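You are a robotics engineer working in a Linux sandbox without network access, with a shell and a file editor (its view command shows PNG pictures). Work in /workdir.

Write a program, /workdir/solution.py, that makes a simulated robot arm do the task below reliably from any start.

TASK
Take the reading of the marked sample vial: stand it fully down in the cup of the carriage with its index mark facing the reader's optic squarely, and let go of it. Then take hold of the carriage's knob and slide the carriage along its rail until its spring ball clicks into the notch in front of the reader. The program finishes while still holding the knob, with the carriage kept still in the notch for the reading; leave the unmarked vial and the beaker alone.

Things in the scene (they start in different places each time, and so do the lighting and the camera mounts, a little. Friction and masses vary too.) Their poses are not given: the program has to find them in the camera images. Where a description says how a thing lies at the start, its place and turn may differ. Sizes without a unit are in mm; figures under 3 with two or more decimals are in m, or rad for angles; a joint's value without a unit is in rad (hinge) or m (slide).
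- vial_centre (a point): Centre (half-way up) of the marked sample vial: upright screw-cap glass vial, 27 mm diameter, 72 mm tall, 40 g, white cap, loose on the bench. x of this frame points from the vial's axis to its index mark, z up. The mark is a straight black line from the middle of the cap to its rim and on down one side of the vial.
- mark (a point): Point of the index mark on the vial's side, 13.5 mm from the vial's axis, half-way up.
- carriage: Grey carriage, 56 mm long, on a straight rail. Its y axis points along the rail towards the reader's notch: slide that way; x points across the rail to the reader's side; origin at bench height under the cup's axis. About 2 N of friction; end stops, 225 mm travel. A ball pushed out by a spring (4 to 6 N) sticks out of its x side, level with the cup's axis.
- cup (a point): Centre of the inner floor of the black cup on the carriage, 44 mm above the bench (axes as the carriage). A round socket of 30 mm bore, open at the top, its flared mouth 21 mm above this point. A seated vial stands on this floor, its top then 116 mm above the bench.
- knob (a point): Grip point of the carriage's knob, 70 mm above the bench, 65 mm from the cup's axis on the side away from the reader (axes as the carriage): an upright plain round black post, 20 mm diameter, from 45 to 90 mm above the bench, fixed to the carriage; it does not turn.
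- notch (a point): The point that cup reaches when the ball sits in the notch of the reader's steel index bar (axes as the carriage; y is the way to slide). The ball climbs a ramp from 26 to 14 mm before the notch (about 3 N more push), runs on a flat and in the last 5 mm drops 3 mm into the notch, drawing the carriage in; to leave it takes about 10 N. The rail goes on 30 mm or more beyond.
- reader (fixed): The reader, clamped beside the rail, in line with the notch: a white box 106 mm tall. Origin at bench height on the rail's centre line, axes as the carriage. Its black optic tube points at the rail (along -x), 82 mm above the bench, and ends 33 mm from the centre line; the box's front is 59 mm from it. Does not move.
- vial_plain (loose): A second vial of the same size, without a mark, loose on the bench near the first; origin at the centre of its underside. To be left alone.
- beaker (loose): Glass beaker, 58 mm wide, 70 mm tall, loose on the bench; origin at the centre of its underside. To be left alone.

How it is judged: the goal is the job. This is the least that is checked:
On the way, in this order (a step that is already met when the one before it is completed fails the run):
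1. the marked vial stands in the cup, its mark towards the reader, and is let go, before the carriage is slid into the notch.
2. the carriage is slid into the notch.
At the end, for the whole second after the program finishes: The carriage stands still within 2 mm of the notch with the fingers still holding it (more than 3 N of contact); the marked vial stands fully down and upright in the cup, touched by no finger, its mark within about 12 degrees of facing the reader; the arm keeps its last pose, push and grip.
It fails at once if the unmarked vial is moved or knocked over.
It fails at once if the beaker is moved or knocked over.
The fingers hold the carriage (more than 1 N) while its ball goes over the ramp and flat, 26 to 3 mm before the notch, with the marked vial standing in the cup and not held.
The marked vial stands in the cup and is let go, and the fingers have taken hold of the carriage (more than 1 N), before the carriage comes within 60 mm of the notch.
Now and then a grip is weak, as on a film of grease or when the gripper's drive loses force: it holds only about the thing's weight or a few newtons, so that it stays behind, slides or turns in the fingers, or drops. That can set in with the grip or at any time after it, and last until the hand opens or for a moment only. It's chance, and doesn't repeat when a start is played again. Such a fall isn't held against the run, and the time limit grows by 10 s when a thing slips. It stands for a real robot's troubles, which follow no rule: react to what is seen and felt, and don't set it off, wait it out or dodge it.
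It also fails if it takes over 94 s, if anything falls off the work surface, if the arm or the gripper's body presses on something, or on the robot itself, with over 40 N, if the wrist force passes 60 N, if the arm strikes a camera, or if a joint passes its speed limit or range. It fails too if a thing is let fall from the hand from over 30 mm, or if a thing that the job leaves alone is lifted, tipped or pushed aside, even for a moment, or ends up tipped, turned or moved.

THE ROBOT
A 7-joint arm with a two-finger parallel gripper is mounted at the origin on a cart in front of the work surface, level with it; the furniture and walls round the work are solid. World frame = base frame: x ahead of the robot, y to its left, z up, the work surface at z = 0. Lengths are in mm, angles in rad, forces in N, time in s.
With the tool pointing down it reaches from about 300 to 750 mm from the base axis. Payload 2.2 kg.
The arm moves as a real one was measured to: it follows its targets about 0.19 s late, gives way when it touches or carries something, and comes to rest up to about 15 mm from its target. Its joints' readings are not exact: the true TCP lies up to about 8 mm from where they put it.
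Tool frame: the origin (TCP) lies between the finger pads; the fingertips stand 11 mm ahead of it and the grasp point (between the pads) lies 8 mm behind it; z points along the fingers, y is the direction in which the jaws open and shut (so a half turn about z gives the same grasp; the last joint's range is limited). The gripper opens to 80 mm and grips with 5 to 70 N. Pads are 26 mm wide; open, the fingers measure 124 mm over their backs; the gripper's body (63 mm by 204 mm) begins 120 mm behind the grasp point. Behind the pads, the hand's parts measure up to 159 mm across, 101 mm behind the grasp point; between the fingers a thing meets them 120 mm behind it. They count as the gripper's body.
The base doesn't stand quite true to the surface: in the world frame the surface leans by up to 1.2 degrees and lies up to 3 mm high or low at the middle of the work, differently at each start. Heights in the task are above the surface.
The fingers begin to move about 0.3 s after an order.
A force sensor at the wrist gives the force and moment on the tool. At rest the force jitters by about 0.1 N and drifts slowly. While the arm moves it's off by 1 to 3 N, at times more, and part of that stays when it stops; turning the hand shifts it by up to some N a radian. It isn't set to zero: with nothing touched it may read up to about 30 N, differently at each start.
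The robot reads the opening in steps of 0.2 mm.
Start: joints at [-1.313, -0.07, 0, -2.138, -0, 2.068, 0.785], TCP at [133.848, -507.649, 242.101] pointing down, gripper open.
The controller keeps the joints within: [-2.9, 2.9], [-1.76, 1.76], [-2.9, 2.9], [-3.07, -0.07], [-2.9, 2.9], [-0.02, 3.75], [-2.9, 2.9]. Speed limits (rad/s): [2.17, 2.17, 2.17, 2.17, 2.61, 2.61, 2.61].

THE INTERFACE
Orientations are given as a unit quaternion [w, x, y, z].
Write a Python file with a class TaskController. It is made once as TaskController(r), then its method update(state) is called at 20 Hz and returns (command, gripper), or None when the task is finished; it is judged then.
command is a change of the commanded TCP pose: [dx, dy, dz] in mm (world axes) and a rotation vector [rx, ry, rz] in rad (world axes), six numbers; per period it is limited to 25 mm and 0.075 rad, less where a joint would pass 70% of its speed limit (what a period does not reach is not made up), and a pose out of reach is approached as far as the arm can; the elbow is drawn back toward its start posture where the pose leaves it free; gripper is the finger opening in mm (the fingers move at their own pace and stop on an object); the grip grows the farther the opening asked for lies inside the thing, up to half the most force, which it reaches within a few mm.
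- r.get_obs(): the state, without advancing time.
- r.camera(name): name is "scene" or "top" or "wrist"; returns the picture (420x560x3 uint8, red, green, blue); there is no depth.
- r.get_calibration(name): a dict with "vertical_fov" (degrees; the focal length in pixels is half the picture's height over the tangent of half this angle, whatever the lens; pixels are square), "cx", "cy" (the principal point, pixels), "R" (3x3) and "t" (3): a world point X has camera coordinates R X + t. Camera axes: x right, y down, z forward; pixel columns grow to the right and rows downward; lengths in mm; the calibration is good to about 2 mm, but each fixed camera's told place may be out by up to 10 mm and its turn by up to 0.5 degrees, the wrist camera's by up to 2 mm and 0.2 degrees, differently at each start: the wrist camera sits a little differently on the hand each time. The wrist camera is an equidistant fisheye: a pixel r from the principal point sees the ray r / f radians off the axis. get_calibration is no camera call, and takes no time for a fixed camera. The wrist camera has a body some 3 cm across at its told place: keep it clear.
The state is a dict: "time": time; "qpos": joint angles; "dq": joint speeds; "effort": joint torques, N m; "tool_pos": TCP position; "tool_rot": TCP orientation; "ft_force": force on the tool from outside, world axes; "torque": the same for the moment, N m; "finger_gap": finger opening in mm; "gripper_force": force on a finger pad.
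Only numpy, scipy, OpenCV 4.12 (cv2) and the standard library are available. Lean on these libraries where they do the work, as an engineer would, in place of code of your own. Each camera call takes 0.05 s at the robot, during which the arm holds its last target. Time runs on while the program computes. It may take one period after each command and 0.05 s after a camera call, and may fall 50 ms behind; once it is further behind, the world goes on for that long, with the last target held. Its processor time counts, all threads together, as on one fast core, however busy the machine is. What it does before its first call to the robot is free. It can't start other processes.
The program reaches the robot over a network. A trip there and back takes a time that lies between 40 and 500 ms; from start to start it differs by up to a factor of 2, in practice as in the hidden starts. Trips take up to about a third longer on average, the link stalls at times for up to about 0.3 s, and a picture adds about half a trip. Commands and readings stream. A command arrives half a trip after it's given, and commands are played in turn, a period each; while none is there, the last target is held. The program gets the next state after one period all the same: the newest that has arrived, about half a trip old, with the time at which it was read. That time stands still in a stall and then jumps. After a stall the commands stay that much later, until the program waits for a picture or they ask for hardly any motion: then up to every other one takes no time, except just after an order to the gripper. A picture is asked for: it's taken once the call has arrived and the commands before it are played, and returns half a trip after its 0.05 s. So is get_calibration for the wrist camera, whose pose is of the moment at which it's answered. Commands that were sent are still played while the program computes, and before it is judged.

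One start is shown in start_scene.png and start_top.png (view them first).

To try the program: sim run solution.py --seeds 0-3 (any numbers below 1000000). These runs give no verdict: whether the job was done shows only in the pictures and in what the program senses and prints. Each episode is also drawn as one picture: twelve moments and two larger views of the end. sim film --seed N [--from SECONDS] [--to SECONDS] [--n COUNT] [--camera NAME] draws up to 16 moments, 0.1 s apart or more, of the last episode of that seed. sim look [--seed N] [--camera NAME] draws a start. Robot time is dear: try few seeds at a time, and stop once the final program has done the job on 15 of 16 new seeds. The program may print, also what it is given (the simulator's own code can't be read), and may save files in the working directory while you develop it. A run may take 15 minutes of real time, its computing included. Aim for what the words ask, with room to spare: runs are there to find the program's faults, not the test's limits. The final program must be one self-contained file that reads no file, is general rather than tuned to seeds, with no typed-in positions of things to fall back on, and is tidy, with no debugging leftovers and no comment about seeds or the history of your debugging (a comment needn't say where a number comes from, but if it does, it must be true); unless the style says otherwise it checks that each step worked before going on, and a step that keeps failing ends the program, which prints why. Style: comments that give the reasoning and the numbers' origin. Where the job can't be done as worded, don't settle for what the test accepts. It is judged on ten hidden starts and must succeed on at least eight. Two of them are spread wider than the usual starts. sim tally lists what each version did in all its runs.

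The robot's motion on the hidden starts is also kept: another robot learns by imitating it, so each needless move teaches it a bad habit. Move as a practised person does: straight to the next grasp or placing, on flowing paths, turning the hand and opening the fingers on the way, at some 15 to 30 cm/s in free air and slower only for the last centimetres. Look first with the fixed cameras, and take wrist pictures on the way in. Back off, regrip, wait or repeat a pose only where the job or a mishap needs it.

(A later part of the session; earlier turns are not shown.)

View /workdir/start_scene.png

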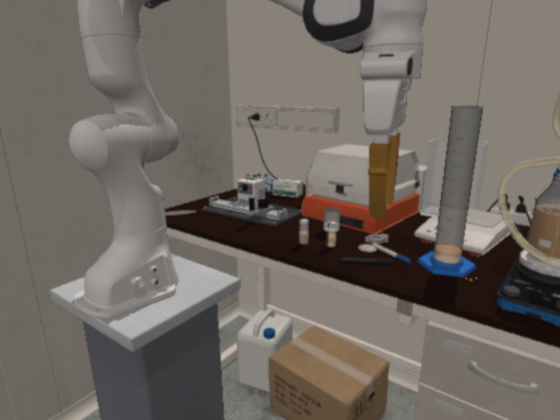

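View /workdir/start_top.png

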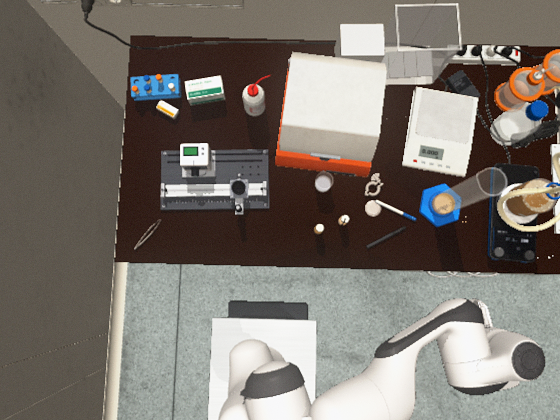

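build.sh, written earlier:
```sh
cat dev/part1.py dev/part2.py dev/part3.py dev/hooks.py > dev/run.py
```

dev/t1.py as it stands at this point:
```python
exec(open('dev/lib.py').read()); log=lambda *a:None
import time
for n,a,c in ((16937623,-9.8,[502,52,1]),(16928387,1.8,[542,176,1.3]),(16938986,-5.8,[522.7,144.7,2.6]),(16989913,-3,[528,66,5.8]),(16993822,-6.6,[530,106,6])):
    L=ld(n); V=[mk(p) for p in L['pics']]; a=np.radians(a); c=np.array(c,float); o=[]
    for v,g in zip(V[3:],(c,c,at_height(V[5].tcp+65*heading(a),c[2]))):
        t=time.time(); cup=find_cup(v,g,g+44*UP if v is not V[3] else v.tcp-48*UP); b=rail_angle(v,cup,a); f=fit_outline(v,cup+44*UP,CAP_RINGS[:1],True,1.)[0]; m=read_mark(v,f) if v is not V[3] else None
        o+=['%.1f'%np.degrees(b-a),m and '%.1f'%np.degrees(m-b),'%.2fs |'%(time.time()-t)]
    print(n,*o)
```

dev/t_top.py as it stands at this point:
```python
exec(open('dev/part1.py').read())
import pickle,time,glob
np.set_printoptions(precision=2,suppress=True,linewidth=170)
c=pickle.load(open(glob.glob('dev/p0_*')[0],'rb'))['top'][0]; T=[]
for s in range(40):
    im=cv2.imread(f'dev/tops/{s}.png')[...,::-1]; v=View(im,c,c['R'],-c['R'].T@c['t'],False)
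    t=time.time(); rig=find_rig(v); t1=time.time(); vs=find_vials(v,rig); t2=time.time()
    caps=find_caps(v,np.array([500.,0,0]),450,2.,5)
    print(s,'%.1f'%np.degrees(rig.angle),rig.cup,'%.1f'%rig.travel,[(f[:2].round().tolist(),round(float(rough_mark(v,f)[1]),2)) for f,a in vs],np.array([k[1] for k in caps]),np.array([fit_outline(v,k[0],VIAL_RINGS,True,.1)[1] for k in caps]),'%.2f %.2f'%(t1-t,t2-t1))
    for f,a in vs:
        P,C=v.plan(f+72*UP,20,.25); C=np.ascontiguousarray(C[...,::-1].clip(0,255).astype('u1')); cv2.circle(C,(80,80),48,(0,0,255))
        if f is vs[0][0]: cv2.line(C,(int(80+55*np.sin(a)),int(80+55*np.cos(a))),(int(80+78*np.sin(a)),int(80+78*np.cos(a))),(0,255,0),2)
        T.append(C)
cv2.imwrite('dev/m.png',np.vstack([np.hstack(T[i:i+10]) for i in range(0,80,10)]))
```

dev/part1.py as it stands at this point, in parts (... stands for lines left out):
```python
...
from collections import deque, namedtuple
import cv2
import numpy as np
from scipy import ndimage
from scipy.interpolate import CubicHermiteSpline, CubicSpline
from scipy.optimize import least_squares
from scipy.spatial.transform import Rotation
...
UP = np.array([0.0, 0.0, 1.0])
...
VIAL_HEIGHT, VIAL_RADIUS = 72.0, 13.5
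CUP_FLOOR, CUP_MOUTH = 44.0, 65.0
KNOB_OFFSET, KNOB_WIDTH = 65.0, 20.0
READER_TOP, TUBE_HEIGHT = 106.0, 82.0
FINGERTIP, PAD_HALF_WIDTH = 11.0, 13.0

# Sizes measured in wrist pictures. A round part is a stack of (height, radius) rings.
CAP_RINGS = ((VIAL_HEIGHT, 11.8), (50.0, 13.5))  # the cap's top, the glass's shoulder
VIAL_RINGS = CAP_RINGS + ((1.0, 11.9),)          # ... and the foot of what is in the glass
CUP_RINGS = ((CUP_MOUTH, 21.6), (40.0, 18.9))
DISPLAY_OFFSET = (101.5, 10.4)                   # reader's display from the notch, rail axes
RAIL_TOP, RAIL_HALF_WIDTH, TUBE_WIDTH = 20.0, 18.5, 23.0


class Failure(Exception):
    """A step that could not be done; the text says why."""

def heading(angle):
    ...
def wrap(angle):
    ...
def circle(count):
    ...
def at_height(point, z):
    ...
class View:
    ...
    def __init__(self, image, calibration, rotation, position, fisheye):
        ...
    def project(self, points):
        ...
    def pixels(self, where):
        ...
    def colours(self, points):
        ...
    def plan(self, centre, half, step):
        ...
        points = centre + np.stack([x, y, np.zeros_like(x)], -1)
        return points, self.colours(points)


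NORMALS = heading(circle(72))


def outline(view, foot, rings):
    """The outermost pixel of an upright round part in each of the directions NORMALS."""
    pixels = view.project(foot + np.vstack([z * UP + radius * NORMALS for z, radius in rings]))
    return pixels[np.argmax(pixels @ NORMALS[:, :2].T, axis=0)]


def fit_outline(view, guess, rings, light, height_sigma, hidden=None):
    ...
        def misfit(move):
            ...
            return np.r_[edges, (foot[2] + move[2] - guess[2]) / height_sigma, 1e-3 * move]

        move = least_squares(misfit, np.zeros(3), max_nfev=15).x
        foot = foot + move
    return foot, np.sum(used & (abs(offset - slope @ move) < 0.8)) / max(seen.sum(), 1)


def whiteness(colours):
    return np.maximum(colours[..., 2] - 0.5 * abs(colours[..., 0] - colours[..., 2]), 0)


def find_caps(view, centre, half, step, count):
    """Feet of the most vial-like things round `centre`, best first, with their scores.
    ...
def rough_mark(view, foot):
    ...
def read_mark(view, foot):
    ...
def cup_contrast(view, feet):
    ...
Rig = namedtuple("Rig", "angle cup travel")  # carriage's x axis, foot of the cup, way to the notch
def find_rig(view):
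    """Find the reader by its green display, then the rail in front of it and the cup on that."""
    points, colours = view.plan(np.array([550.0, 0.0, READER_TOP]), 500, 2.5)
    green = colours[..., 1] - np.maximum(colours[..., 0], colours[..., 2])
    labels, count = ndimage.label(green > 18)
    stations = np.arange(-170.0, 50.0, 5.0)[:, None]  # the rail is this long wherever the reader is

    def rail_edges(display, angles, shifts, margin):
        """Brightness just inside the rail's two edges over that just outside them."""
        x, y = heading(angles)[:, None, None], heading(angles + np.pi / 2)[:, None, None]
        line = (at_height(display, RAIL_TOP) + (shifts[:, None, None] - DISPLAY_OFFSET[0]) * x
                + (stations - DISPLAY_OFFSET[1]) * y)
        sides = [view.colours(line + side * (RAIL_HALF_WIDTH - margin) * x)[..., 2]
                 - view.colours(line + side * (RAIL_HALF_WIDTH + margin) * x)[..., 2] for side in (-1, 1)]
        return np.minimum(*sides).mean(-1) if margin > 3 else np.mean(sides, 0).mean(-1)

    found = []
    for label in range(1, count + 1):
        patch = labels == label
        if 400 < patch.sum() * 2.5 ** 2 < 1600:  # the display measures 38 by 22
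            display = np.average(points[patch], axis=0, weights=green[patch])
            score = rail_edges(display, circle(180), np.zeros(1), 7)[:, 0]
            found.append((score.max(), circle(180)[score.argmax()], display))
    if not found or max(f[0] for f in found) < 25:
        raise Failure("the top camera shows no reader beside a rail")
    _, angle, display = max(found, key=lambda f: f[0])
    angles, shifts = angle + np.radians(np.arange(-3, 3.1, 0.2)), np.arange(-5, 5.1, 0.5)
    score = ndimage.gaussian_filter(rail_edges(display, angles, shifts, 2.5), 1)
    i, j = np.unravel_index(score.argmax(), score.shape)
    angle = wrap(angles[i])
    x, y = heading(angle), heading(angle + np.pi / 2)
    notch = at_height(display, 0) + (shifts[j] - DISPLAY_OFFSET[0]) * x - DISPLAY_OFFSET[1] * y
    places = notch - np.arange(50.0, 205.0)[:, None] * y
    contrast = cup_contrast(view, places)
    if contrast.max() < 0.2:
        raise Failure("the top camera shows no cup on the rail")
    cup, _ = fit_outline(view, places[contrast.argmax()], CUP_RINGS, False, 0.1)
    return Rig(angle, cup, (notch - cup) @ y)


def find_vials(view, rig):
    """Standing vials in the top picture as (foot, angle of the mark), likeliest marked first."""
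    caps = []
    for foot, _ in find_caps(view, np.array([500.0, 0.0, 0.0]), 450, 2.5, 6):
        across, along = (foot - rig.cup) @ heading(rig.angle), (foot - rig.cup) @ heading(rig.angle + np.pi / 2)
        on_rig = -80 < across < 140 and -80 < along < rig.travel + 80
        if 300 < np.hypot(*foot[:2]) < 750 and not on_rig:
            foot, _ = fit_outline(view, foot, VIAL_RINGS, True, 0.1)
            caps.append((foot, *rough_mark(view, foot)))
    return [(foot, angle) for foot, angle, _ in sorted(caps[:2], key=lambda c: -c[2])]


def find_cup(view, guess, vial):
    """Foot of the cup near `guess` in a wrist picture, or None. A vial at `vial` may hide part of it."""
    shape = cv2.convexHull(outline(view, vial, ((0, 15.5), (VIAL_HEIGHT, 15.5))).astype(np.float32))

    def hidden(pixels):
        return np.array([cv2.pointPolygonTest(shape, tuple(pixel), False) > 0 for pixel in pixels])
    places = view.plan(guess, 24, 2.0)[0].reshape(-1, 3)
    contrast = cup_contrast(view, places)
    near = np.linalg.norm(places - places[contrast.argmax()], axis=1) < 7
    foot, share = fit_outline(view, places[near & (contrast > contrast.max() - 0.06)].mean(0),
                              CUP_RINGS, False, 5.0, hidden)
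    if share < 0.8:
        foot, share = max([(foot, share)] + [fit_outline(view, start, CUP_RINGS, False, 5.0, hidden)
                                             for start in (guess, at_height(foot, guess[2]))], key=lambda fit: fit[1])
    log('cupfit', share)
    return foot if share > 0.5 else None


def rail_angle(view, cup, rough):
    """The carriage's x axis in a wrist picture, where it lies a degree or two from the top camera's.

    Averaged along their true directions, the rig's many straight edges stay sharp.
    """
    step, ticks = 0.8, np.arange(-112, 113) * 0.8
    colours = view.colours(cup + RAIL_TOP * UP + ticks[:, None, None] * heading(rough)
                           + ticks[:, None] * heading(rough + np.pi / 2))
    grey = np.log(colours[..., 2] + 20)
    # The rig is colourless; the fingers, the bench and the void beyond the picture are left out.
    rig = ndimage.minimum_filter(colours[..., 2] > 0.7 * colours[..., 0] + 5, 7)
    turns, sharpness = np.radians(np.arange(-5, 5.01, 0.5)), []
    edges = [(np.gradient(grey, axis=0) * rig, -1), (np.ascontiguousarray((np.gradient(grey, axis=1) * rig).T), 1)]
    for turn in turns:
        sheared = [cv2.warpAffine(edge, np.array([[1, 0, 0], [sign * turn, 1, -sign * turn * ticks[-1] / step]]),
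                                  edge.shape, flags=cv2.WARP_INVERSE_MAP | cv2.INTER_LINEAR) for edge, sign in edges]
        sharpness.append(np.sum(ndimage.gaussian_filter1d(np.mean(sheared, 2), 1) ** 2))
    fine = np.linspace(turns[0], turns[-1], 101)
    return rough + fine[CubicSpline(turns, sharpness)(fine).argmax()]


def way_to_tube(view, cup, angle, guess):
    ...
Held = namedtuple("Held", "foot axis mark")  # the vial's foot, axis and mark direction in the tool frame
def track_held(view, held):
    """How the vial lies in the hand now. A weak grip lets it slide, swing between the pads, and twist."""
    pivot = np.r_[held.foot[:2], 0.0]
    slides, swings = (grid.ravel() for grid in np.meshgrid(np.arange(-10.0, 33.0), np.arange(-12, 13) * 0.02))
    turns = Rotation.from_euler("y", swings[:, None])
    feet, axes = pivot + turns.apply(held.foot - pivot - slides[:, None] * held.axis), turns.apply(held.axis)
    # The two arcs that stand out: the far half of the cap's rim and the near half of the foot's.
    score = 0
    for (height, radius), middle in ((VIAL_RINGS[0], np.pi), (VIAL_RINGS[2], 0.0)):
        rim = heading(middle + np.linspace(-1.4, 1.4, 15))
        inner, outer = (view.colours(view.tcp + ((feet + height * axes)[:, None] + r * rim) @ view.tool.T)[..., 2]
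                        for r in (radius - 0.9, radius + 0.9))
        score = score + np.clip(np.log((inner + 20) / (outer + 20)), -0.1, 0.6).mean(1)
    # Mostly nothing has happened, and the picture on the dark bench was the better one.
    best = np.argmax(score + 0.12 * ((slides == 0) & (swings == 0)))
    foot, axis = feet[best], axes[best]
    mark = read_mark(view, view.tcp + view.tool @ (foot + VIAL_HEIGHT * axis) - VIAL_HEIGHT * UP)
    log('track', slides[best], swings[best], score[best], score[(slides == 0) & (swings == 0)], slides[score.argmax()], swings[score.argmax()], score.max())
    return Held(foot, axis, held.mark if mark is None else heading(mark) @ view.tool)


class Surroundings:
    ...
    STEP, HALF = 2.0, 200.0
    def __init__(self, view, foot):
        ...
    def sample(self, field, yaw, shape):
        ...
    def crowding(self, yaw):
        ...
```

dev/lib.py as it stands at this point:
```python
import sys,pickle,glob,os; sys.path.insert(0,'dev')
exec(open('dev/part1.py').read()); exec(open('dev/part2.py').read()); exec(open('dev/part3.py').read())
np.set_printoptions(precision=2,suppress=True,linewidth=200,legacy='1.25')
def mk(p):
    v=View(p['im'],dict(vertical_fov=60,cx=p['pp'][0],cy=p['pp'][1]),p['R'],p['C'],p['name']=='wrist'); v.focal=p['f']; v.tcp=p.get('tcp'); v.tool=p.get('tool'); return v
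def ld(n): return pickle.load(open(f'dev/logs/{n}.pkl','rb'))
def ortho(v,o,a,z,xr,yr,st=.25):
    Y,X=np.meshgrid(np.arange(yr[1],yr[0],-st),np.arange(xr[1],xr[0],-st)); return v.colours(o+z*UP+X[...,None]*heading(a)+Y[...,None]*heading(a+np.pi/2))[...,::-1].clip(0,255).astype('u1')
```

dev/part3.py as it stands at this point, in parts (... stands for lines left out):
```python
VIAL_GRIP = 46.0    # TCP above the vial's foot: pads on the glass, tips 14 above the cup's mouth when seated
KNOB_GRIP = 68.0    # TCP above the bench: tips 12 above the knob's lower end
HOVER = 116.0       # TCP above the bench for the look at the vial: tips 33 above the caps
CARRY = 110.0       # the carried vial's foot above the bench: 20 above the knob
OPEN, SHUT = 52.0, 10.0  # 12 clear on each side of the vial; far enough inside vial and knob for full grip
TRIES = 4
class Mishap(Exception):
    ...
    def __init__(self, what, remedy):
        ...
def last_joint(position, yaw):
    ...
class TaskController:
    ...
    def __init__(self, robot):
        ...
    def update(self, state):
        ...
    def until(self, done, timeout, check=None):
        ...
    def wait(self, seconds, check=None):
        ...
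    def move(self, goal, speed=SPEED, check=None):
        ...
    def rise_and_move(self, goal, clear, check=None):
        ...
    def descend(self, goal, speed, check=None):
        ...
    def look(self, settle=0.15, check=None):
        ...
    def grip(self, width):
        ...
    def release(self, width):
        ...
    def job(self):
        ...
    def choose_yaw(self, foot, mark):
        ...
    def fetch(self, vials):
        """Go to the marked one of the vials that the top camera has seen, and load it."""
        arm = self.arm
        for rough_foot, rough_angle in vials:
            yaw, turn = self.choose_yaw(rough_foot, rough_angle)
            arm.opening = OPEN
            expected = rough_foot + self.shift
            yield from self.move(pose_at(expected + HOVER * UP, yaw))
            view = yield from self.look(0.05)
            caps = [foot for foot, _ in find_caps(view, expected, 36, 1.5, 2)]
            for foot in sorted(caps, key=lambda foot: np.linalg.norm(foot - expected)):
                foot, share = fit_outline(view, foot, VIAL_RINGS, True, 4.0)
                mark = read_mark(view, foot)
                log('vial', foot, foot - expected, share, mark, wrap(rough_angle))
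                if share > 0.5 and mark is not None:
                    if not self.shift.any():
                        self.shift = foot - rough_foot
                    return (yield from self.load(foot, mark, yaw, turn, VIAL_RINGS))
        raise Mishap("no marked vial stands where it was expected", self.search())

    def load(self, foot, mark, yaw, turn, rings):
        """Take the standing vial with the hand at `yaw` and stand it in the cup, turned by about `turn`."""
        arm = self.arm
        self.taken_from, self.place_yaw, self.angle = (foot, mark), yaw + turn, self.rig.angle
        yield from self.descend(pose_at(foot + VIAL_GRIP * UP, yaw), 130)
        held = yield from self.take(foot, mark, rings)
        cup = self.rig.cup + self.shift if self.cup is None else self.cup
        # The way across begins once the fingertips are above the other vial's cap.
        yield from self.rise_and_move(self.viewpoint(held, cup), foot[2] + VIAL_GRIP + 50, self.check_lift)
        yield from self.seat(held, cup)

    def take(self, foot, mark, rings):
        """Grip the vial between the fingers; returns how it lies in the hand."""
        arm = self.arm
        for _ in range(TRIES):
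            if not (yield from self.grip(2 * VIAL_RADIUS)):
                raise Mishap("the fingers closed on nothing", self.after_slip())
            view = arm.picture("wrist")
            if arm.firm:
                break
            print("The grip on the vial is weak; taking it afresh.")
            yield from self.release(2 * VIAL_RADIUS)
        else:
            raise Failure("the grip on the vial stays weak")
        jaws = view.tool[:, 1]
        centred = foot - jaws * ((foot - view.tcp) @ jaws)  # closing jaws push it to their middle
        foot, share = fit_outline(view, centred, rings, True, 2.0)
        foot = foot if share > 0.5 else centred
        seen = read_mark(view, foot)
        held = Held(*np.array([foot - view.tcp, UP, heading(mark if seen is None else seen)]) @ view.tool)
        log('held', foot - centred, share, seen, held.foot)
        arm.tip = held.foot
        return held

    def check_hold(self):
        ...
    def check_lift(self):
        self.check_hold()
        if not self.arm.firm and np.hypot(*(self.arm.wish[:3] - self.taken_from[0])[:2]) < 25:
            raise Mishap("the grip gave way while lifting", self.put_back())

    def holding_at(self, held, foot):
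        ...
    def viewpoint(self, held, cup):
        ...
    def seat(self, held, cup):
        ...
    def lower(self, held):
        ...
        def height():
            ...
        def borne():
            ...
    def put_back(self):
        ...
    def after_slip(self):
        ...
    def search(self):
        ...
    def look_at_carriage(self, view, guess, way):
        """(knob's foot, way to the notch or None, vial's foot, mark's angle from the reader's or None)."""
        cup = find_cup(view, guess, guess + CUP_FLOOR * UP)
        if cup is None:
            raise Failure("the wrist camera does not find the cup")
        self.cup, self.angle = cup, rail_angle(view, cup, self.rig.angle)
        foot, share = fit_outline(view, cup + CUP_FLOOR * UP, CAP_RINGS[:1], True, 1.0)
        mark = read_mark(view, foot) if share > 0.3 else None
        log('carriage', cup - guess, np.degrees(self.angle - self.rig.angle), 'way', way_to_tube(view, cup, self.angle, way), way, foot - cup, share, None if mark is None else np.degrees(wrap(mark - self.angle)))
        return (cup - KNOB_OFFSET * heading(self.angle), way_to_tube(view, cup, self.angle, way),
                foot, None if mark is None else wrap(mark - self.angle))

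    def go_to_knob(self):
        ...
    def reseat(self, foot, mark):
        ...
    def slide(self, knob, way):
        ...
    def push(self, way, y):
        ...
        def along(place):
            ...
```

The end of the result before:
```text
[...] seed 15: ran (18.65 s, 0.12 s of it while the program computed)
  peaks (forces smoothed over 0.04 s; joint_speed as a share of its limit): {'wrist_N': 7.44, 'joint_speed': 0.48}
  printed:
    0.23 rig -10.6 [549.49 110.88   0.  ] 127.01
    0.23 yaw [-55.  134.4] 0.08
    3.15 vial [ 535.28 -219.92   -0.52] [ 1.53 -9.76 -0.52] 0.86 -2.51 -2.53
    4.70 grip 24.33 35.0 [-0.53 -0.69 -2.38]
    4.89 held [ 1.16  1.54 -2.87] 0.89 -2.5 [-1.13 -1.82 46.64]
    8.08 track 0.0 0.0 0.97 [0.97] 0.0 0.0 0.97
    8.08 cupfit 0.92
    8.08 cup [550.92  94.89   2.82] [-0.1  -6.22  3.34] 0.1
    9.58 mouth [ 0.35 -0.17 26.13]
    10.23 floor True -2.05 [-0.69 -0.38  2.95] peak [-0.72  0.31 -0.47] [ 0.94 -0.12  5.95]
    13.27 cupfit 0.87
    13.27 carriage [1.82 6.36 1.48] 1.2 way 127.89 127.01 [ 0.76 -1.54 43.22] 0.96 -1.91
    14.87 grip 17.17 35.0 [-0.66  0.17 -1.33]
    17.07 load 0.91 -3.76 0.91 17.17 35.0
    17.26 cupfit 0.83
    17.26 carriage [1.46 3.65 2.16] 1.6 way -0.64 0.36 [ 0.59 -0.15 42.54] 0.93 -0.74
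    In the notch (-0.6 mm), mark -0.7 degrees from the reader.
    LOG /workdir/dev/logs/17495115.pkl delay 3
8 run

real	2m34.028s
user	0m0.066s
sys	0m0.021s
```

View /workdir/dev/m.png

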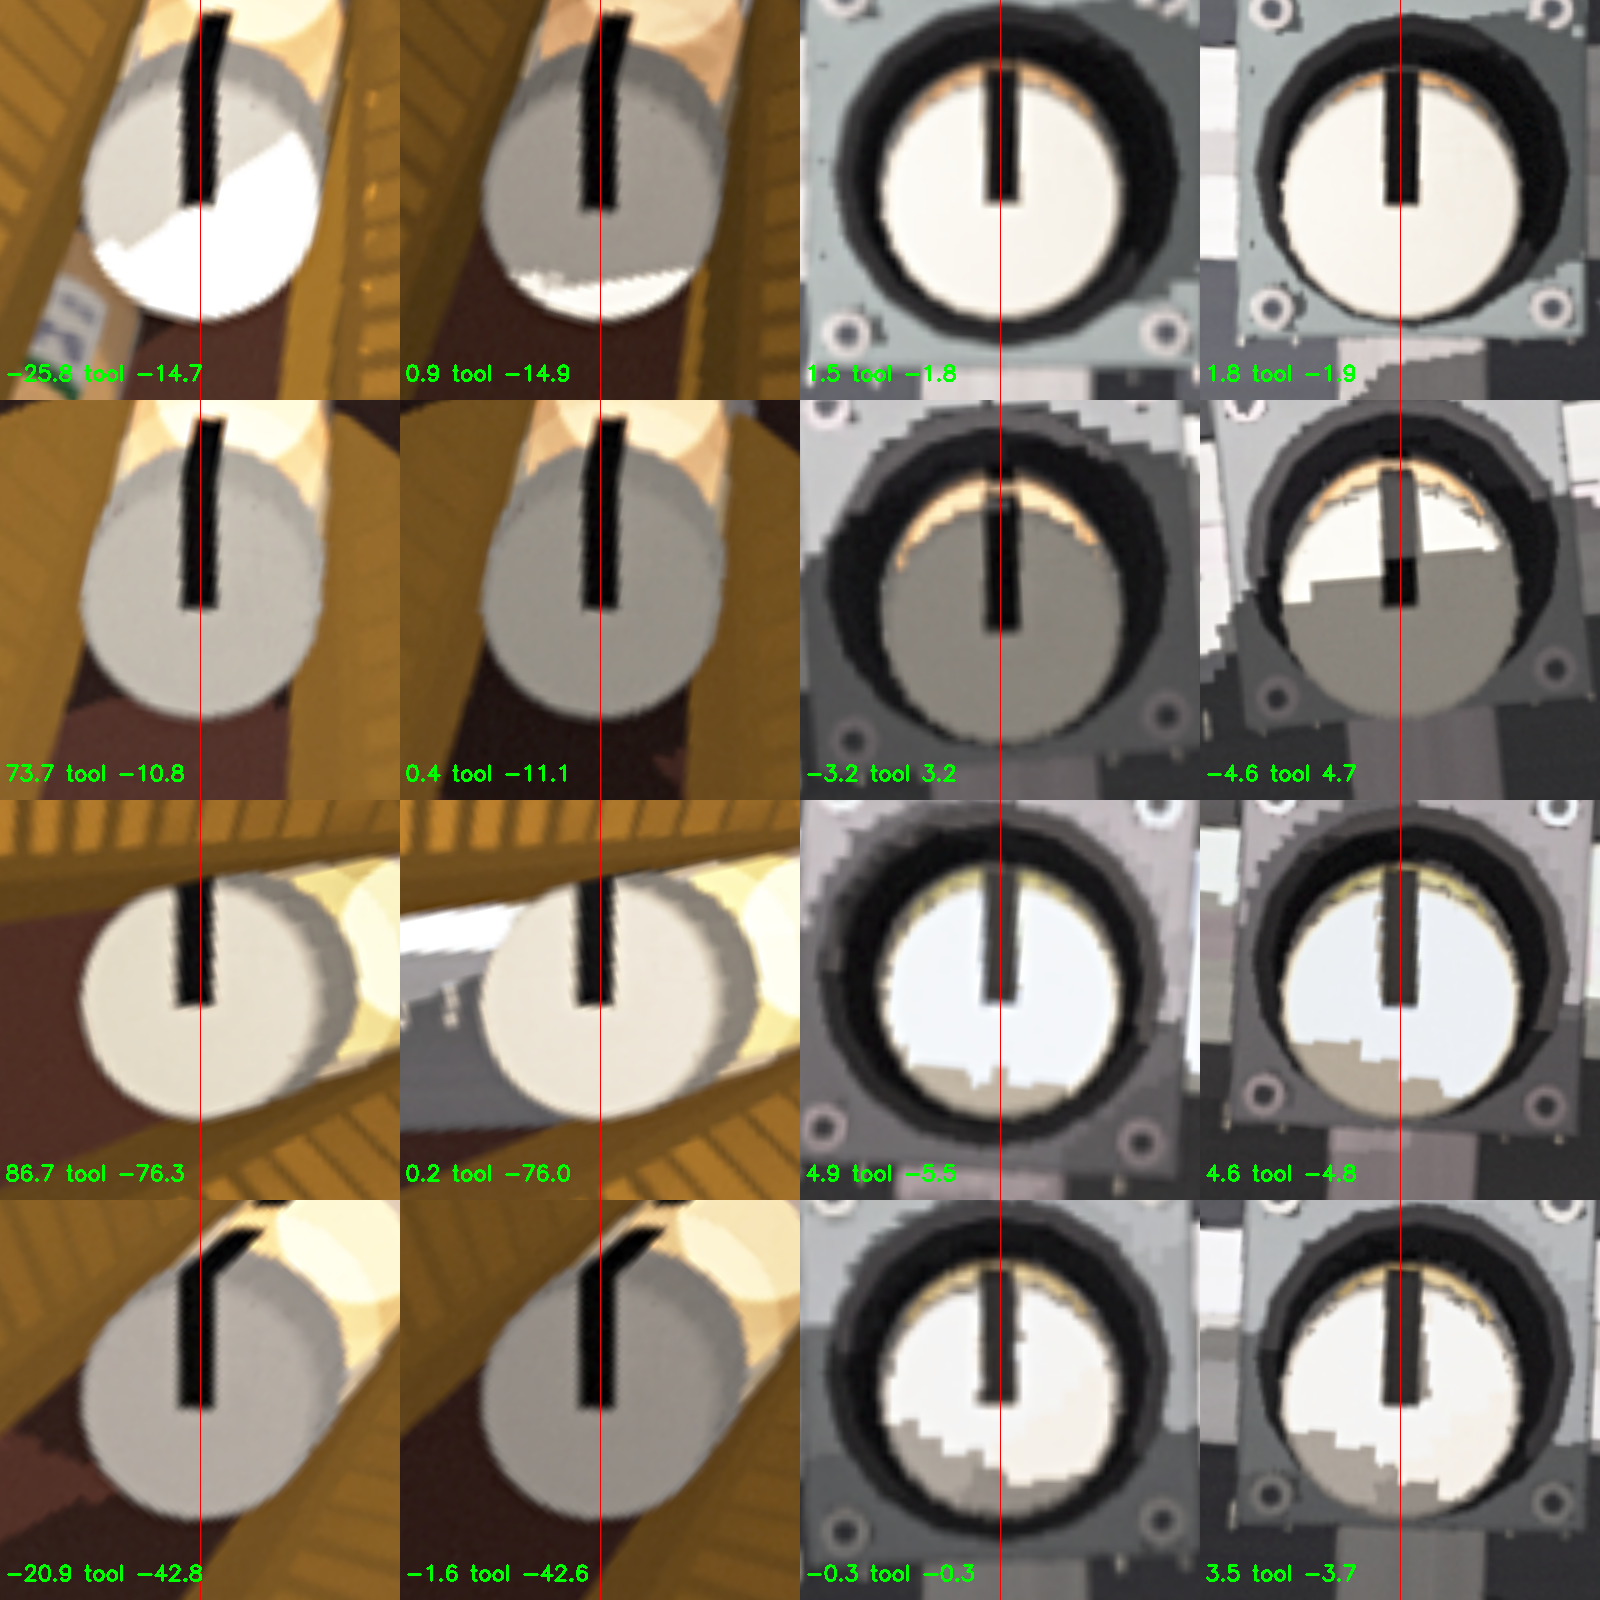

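```bash
cd /workdir; cat > dev/t2.py <<'E'
exec(open('dev/lib.py').read()); log=lambda *a:None
D={16937623:([-5.06,.49,48.16],-1.95),16928387:([.8,-.56,49.1],-1.85),16938986:([-4.17,.72,49.43],-5.93),16989913:([-.89,.41,48.63],-1.44),16993822:([-2.82,-.27,48.13],-4.41),
17437633:([-1.05,-.66,45.1],-.65),17443100:([-.67,.98,45.07],-4.27),17426458:([1.59,-1.07,46.39],-6.79),17434322:([-.08,.75,46.86],.2),17471974:([.4,-.13,44.87],.67),17479265:([-1.69,.55,45.35],-.71),17484539:([2.56,.57,42.83],-4.35),17495115:([-1.13,-1.82,46.64],-2.05)}
def outl(view,x,rings):
    px=view.project(x[:3]+np.vstack([z*np.r_[x[3:]/72,1]+r*NORMALS for z,r in rings])); return px[np.argmax(px@NORMALS[:,:2].T,0)]
def fit(view,guess,rings,hs,ls):
    normals=NORMALS[:,:2]; x=np.r_[guess,0,0]
    for reach in (5.,3.,2.):
        px=outl(view,x,rings); sl=np.stack([np.sum((outl(view,x+a*.3,rings)-px)*normals,1)/.3 for a in np.eye(5)],1)
        ticks=np.arange(-reach-1,reach+1.01,.2); pr=view.pixels(px[:,None]+ticks[:,None]*normals[:,None])[...,2]
        rise=ndimage.gaussian_filter1d(pr,3,axis=1,order=1)[:,5:-5]*-5; off=ticks[5:-5][rise.argmax(1)]; used=rise.max(1)>4
        m=least_squares(lambda m:np.r_[.5*np.arctan((off-sl@m)[used]/.7)*2,(x[2]+m[2]-guess[2])/hs,(x[3:]+m[3:])/ls],np.zeros(5)).x; x=x+m
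    return x,px+off[:,None]*normals
T=[];R=[]
for n,(h,e) in D.items():
    v=mk(ld(n)['pics'][2]); h=np.array(h); g=v.tcp+v.tool@h; r=[]
    for ls in (.01,1.5,10):
        x,E=fit(v,g,VIAL_RINGS,20,ls); r.append(((x[:3]-v.tcp)@v.tool)[2]-(h[2]+e))
    v1=mk(ld(n)['pics'][1]); x1,_=fit(v1,g,VIAL_RINGS,20,10); r.append(((x1[:3]-v.tcp)@v.tool)[2]-(h[2]+e)); R.append(r)
    print(n,np.array(r),np.r_[x[3:],0]@v.tool,(x[:3]-v.tcp)@v.tool-h)
    Q=outl(v,x,VIAL_RINGS); m=Q.mean(0); M=np.array([[5,0,160-5*m[0]],[0,5,250-5*m[1]]]); a=cv2.warpAffine(v.image[...,::-1].astype('u1'),M,(320,500),flags=cv2.INTER_CUBIC)
    for q in Q: cv2.circle(a,tuple(np.int32(np.round(M@np.r_[q,1]))),1,(0,0,255),-1)
    cv2.putText(a,'%.1f'%r[2],(5,20),0,.7,(0,255,0),2); T.append(a)
print(np.mean(R,0),np.std(R,0)); T+=[0*a]*2
cv2.imwrite('dev/m.png',np.vstack([np.hstack(T[i:i+5]) for i in (0,5,10)]))
E
python3 dev/t2.py
```

View /workdir/dev/m.png

```text
16937623 [ 1.02 -0.07 -0.57 -4.17] [ 0.55 -0.04 -0.  ] [ 0.84 -0.01 -2.52]
16928387 [ 1.33 -1.88 -2.66 -2.3 ] [ 1.26 -0.65  0.01] [ 1.22  0.48 -4.51]
16938986 [ 4.86  3.44  3.1  -0.57] [0.6  0.37 0.  ] [ 0.93 -0.37 -2.83]
16989913 [ 0.32  0.64  0.79 -1.2 ] [-0.23 -0.39  0.  ] [ 0.4   0.31 -0.65]
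16993822 [ 3.    0.15 -0.37 -2.11] [ 1.18  0.1  -0.01] [ 1.58 -0.17 -4.78]
17437633 [ 0.71  0.39 -0.16  1.13] [ 0.37 -0.23 -0.  ] [ 0.16  0.17 -0.81]
17443100 [4.17 3.74 3.62 0.26] [ 0.22 -0.26  0.  ] [ 0.17  0.22 -0.65]
17426458 [ 7.1   2.19  1.75 -0.79] [1.71 0.29 0.01] [ 1.26 -0.14 -5.04]
17434322 [ 1.04  1.38  1.87 -4.21] [-0.4  -0.36  0.01] [-0.79  0.33  2.07]
17471974 [-0.65  0.04  0.08 -0.03] [-0.26  0.17  0.  ] [-0.2  -0.13  0.75]
17479265 [ 1.08 -0.08 -0.24 -0.05] [ 0.2  -0.65 -0.01] [ 0.42  0.52 -0.95]
17484539 [ 3.68  1.22  0.65 -1.6 ] [1.09 0.01 0.01] [ 1.08 -0.07 -3.7 ]
17495115 [ 3.    1.54  1.49 -9.75] [ 0.54 -0.02 -0.  ] [-0.08  0.02 -0.56]
[ 2.36  0.98  0.72 -1.95] [2.09 1.47 1.6  2.73]
```

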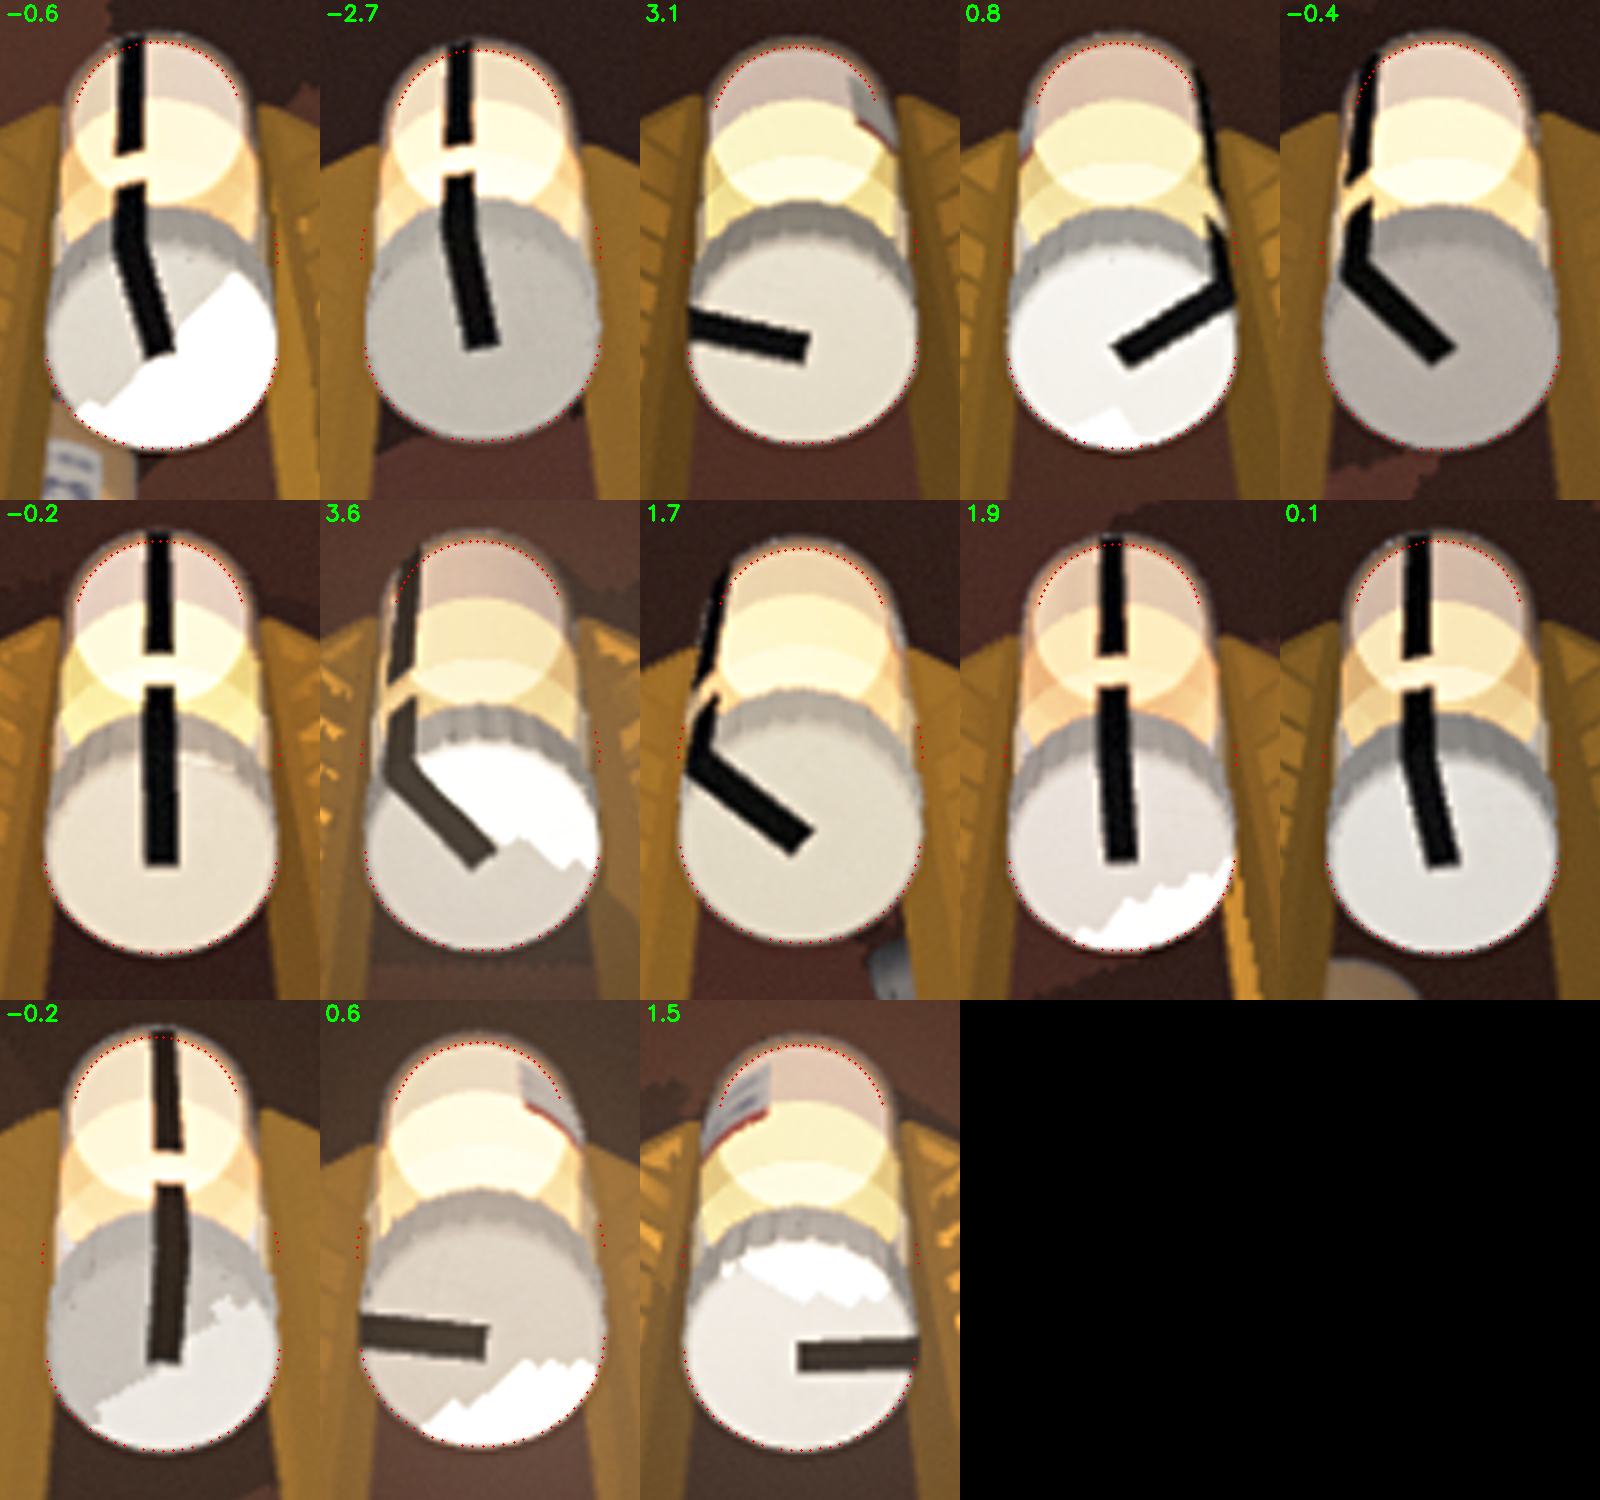

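```bash
cd /workdir; python3 - <<'E'
s=open('dev/part1.py').read()
a=s.index('CAP_RINGS ='); b=s.index('CUP_RINGS =')
s=s[:a]+'''CAP_RINGS = ((VIAL_HEIGHT, 11.8),)
VIAL_RINGS = CAP_RINGS + ((1.0, 11.9),)  # the glass hardly shows: this is the foot of what is in it
'''+s[b:]
s=s.replace("(101.5, 10.4)                   # reader's display from the notch, rail axes","(101.5, 10.4)           # the reader's display from the notch, in the carriage's axes")
a=s.index('def outline'); b=s.index('def whiteness')
s=s[:a]+'''def outline(view, foot, rings, axis=UP):
    """The outermost pixel of a nearly upright round part in each of the directions NORMALS."""
    pixels = view.project(foot + np.vstack([z * axis + radius * NORMALS for z, radius in rings]))
    return pixels[np.argmax(pixels @ NORMALS[:, :2].T, axis=0)]


Fit = namedtuple("Fit", "foot axis share")  # share: how much of the outline was found


def fit_outline(view, guess, rings, light, height_sigma, lean_sigma=0.01, hidden=None):
    """Move a light or dark round part until its outline lies on the picture's edges.

    The blue channel is used, in which the bench and the fingers are both dark. The apparent size
    gives the distance; the guess's height counts as a measurement good to `height_sigma`, and
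    the part may lean by about `lean_sigma` over a vial's height.
    """
    normals, place = NORMALS[:, :2], np.r_[guess, 0.0, 0.0]

    def axis(place):
        return np.r_[place[3:] / VIAL_HEIGHT, 1.0]

    def drawn(place):
        return outline(view, place[:3], rings, axis(place))
    for reach in (5.0, 3.0, 2.0):
        pixels = drawn(place)
        slope = np.stack([np.sum((drawn(place + 0.3 * unit) - pixels) * normals, 1) / 0.3 for unit in np.eye(5)], 1)
        ticks = np.arange(-reach - 1, reach + 1.01, 0.2)
        profile = view.pixels(pixels[:, None] + ticks[:, None] * normals[:, None])[..., 2]
        rise = ndimage.gaussian_filter1d(profile, 3, axis=1, order=1)[:, 5:-5] * (-5 if light else 5)
        offset = ticks[5:-5][rise.argmax(1)]
        seen = np.ones(len(pixels), bool) if hidden is None else ~hidden(pixels)
        used = seen & (rise.max(1) > 4)  # grey levels a pixel: well above the noise

        def misfit(move):
            # Edges more than about a pixel off are outliers and stop pulling.
            edges = 0.7 * np.arctan((offset - slope @ move)[used] / 0.7)
            return np.r_[edges, (place[2] + move[2] - guess[2]) / height_sigma,
                         (place[3:] + move[3:]) / lean_sigma, 1e-3 * move]
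        move = least_squares(misfit, np.zeros(5), max_nfev=15).x
        place = place + move
    return Fit(place[:3], axis(place), np.sum(used & (abs(offset - slope @ move) < 0.8)) / max(seen.sum(), 1))


'''+s[b:]
s=s.replace('''    cup, _ = fit_outline(view, places[contrast.argmax()], CUP_RINGS, False, 0.1)
''','''    cup = fit_outline(view, places[contrast.argmax()], CUP_RINGS, False, 0.1).foot
''').replace("foot, _ = fit_outline(view, foot, VIAL_RINGS, True, 0.1)","foot = fit_outline(view, foot, VIAL_RINGS, True, 0.1).foot")
a=s.index("    foot, share = fit_outline(view, places[near"); b=s.index("def rail_angle")
s=s[:a]+'''    fit = fit_outline(view, places[near & (contrast > contrast.max() - 0.06)].mean(0),
                      CUP_RINGS, False, 5.0, hidden=hidden)
    if fit.share < 0.8:
        others = [fit_outline(view, start, CUP_RINGS, False, 5.0, hidden=hidden)
                  for start in (guess, at_height(fit.foot, guess[2]))]
        fit = max([fit] + others, key=lambda fit: fit.share)
    log('cupfit', fit.share)
    return fit.foot if fit.share > 0.5 else None


'''+s[b:]
s=s.replace("(VIAL_RINGS[2], 0.0)","(VIAL_RINGS[1], 0.0)")
open('dev/part1.py','w').write(s)
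s=open('dev/part3.py').read()
s=s.replace('''                foot, share = fit_outline(view, foot, VIAL_RINGS, True, 4.0)
                mark = read_mark(view, foot)
''','''                foot, axis, share = fit_outline(view, foot, VIAL_RINGS, True, 3.0, 1.0)
                mark = read_mark(view, foot + VIAL_HEIGHT * (axis - UP))
''')
s=s.replace('''        foot, share = fit_outline(view, centred, rings, True, 2.0)
        foot = foot if share > 0.5 else centred
        seen = read_mark(view, foot)
        held = Held(*np.array([foot - view.tcp, UP, heading''','''        foot, axis, share = fit_outline(view, centred, rings, True, 4.0, 1.5 if len(rings) > 1 else 0.01)
        if share < 0.5:
            foot, axis = centred, UP
        seen = read_mark(view, foot + VIAL_HEIGHT * (axis - UP))
        held = Held(*np.array([foot - view.tcp, axis, heading''')
s=s.replace("foot, share = fit_outline(view, cup + CUP_FLOOR * UP, CAP_RINGS[:1], True, 1.0)","foot, _, share = fit_outline(view, cup + CUP_FLOOR * UP, CAP_RINGS, True, 1.0)").replace("CAP_RINGS[:1]","CAP_RINGS")
open('dev/part3.py','w').write(s)
s=open('dev/t2.py').read()
s=s[:s.index('def outl')]+'''R=[]
for n,(h,e) in D.items():
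    P=ld(n)['pics']; v=mk(P[2]); h=np.array(h); g=v.tcp+v.tool@h
    f1=fit_outline(mk(P[1]),at_height(find_caps(mk(P[1]),at_height(g,0),20,1.5,1)[0][0],0),VIAL_RINGS,True,3.,1.); f=fit_outline(v,at_height(g,f1.foot[2]),VIAL_RINGS,True,4.,1.5)
    R.append([((x.foot-v.tcp)@v.tool)[2]-(h[2]+e) for x in (f1,f)]); print(n,np.array(R[-1]),f1.share,f.share)
print(np.mean(R,0),np.std(R,0))
'''
open('dev/t2.py','w').write(s)
E
python3 dev/t2.py; sed -i 's/\.1)\[1\] for k in caps/.1)[2] for k in caps/' dev/t_top.py; python3 dev/t_top.py | cut -c1-100 | head -12
cat > dev/drop.py <<'E'

# dev only: let the vial go once, part-way across
_up2 = TaskController.update
_D = dict(n=0, frac=None)
def _u2(self, st):
    r = _up2(self, st)
    if r is None: return r
    if _D['frac'] is None: _D['frac'] = FRAC if FRAC else 0.05 + (self.rig.travel * 7.31 % 1) * 0.8; print('drop at', _D['frac'])
    if hasattr(self, 'taken_from') and _D['n'] < 8 and (st['gripper_force'] > 15 or _D['n']):
        a = self.taken_from[0]; f = np.linalg.norm((self.arm.wish[:3] - a)[:2]) / np.linalg.norm((self.rig.cup - a)[:2])
        if f > _D['frac'] or _D['n']:
            _D['n'] += 1; return r[0], 31.0
    return r
TaskController.update = _u2
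E
sh dev/build.sh; (cat dev/run.py; echo FRAC=0; cat dev/drop.py) > dev/run_drop.py; sim run dev/run_drop.py --seeds 16-19 | grep -v -E "cupfit|track"
```

```text
16937623 [-3.28 -1.43] 0.9722222222222222 0.9583333333333334
16928387 [-3.12 -2.64] 0.9305555555555556 0.9583333333333334
16938986 [-0.24  2.5 ] 0.9444444444444444 0.9444444444444444
16989913 [1.81 0.78] 0.9583333333333334 0.9861111111111112
16993822 [ 0.57 -0.34] 0.9027777777777778 0.9027777777777778
17437633 [1.15 0.37] 0.9444444444444444 0.9583333333333334
17443100 [3.24 3.33] 0.8333333333333334 0.8888888888888888
17426458 [2.68 1.51] 0.9027777777777778 0.9305555555555556
17434322 [-2.97  0.43] 0.9305555555555556 0.9444444444444444
17471974 [2.22 0.21] 0.9444444444444444 0.9444444444444444
17479265 [ 0.42 -0.49] 0.9166666666666666 0.9583333333333334
17484539 [2.72 0.72] 0.9722222222222222 0.9305555555555556
17495115 [-3.53  0.02] 0.9166666666666666 0.9305555555555556
[0.13 0.38] [2.43 1.48]
0 -11.8 [523.33  64.78   0.  ] 173.6 [([425.0, -143.0], 0.4), ([472.0, -102.0], 0.01)] [0.72 0.68 0.
1 11.0 [574.85 134.55   0.  ] 142.3 [([513.0, -87.0], 0.34), ([487.0, -212.0], 0.01)] [0.71 0.69 0.3
2 -8.2 [523.56  71.15  -0.  ] 168.1 [([514.0, -154.0], 0.46), ([489.0, -101.0], 0.01)] [0.74 0.72 0.
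3 2.4 [559.31 188.7   -0.  ] 136.1 [([505.0, -240.0], 0.31), ([479.0, -165.0], 0.01)] [0.69 0.69 0.3
4 -8.2 [521.8  115.38   0.  ] 128.5 [([450.0, -93.0], 0.46), ([458.0, -233.0], 0.01)] [0.74 0.73 0.4
5 -4.4 [527.52 165.56  -0.  ] 153.4 [([428.0, -152.0], 0.42), ([483.0, -194.0], 0.01)] [0.74 0.73 0.
6 -4.4 [552.09  92.     0.  ] 148.1 [([455.0, -131.0], 0.46), ([504.0, -216.0], 0.01)] [0.7  0.69 0.
7 -5.8 [553.39 149.72   0.  ] 163.0 [([472.0, -6.0], 0.39), ([442.0, -245.0], 0.01)] [0.73 0.69 0.41
8 7.0 [539.43 113.05   0.  ] 156.2 [([493.0, -135.0], 0.34), ([429.0, -247.0], 0.01)] [0.72 0.71 0.3
9 5.6 [620.03  53.99   0.  ] 185.5 [([548.0, -233.0], 0.44), ([453.0, -132.0], 0.01)] [0.74 0.72 0.3
10 -6.8 [549.81  93.87  -0.  ] 124.9 [([453.0, -252.0], 0.41), ([489.0, -69.0], 0.01)] [0.67 0.67 0.
11 -11.8 [490.41 109.65   0.  ] 158.7 [([440.0, -260.0], 0.45), ([447.0, -166.0], 0.01)] [0.72 0.72 
seed 16: ran (12.37 s, 0.14 s of it while the program computed)
  peaks (forces smoothed over 0.04 s; joint_speed as a share of its limit): {'wrist_N': 1.81, 'joint_speed': 0.37}
  printed:
    0.22 rig -3.4 [561.96  68.54   0.  ] 134.88
    0.22 yaw [-120.   156.6] 0.0
    drop at 0.05526067122464156
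    2.99 vial [ 437.95 -170.07    3.92] [3.95 6.58 3.92] 0.86 -2.58 -2.79
    4.49 grip 24.33 34.99 [-0.17  0.3  -1.45]
    4.67 held [1.69 1.84 3.44] 0.92 -2.59 [-1.84 -0.51 41.41]
    At 6.5 s: the vial slipped out of the fingers.
    Gave up at 10.7 s: search
    LOG /workdir/dev/logs/17647925.pkl delay 3
seed 17: ran (15.18 s, 0.07 s of it while the program computed)
  peaks (forces smoothed over 0.04 s; joint_speed as a share of its limit): {'wrist_N': 2.73, 'joint_speed': 0.41}
  printed:
    0.28 rig -3.2 [565.58 108.91   0.  ] 132.53
    0.28 yaw [-115.   191.8] 0.0
    drop at 0.695490786148821
    3.11 vial [ 449.   -155.92    1.32] [  9.32 -11.18   1.32] 0.93 2.87 2.88
    4.71 grip 24.33 35.0 [-0.23  0.69 -2.94]
    4.93 held [1.32 1.69 0.47] 0.92 2.87 [-1.29 -0.47 42.59]
    At 8.6 s: the vial slipped out of the fingers.
    Gave up at 13.4 s: search
    LOG /workdir/dev/logs/17650085.pkl delay 3
seed 18: ran (15.02 s, 0.11 s of it while the program computed)
  peaks (forces smoothed over 0.04 s; joint_speed as a share of its limit): {'wrist_N': 1.95, 'joint_speed': 0.63}
  printed:
    0.27 rig -10.2 [520.26 158.73  -0.  ] 153.61
    0.27 yaw [  75.  -125.2] 0.0
    drop at 0.7323223139965195
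    3.47 vial [ 455.69 -138.33    1.99] [ -4.57 -18.53   1.99] 0.85 1.92 2.01
    5.12 grip 24.33 34.98 [-0.14  0.78 -2.47]
    5.33 held [1.21 1.83 2.25] 0.88 1.92 [ 1.02  0.68 41.62]
    At 8.4 s: the vial slipped out of the fingers.
    Gave up at 13.2 s: search
    LOG /workdir/dev/logs/17653730.pkl delay 3
seed 19: ran (16.85 s, 0.07 s of it while the program computed)
  peaks (forces smoothed over 0.04 s; joint_speed as a share of its limit): {'wrist_N': 1.91, 'joint_speed': 0.42}
  printed:
    0.27 rig -10.4 [512.23 142.22  -0.  ] 167.6
    0.27 yaw [-15.  -30.4] 0.0
    drop at 0.20285103171045193
    3.50 vial [495.55 -73.05   3.28] [ -7.12 -15.35   3.28] 0.85 0.32 0.35
    5.15 grip 24.33 34.99 [ 0.34  0.06 -1.57]
    The grip on the vial is weak; taking it afresh.
    6.71 grip 23.21 35.0 [ 1.18 -2.96 -1.63]
    The grip on the vial is weak; taking it afresh.
    8.27 grip 23.21 35.0 [ 1.07 -4.75 -1.84]
    8.47 held [ 0.33  1.48 -2.84] 0.93 0.33 [-2.36 -1.55 46.92]
    At 10.3 s: the vial slipped out of the fingers.
    Gave up at 15.1 s: search
    LOG /workdir/dev/logs/17665058.pkl delay 3
seed 16 drawn, picture: /workdir/pics/film_22_16.png
seed 17 drawn, picture: /workdir/pics/film_22_17.png
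seed 18 drawn, picture: /workdir/pics/film_22_18.png
seed 19 drawn, picture: /workdir/pics/film_22_19.png
4 run
```

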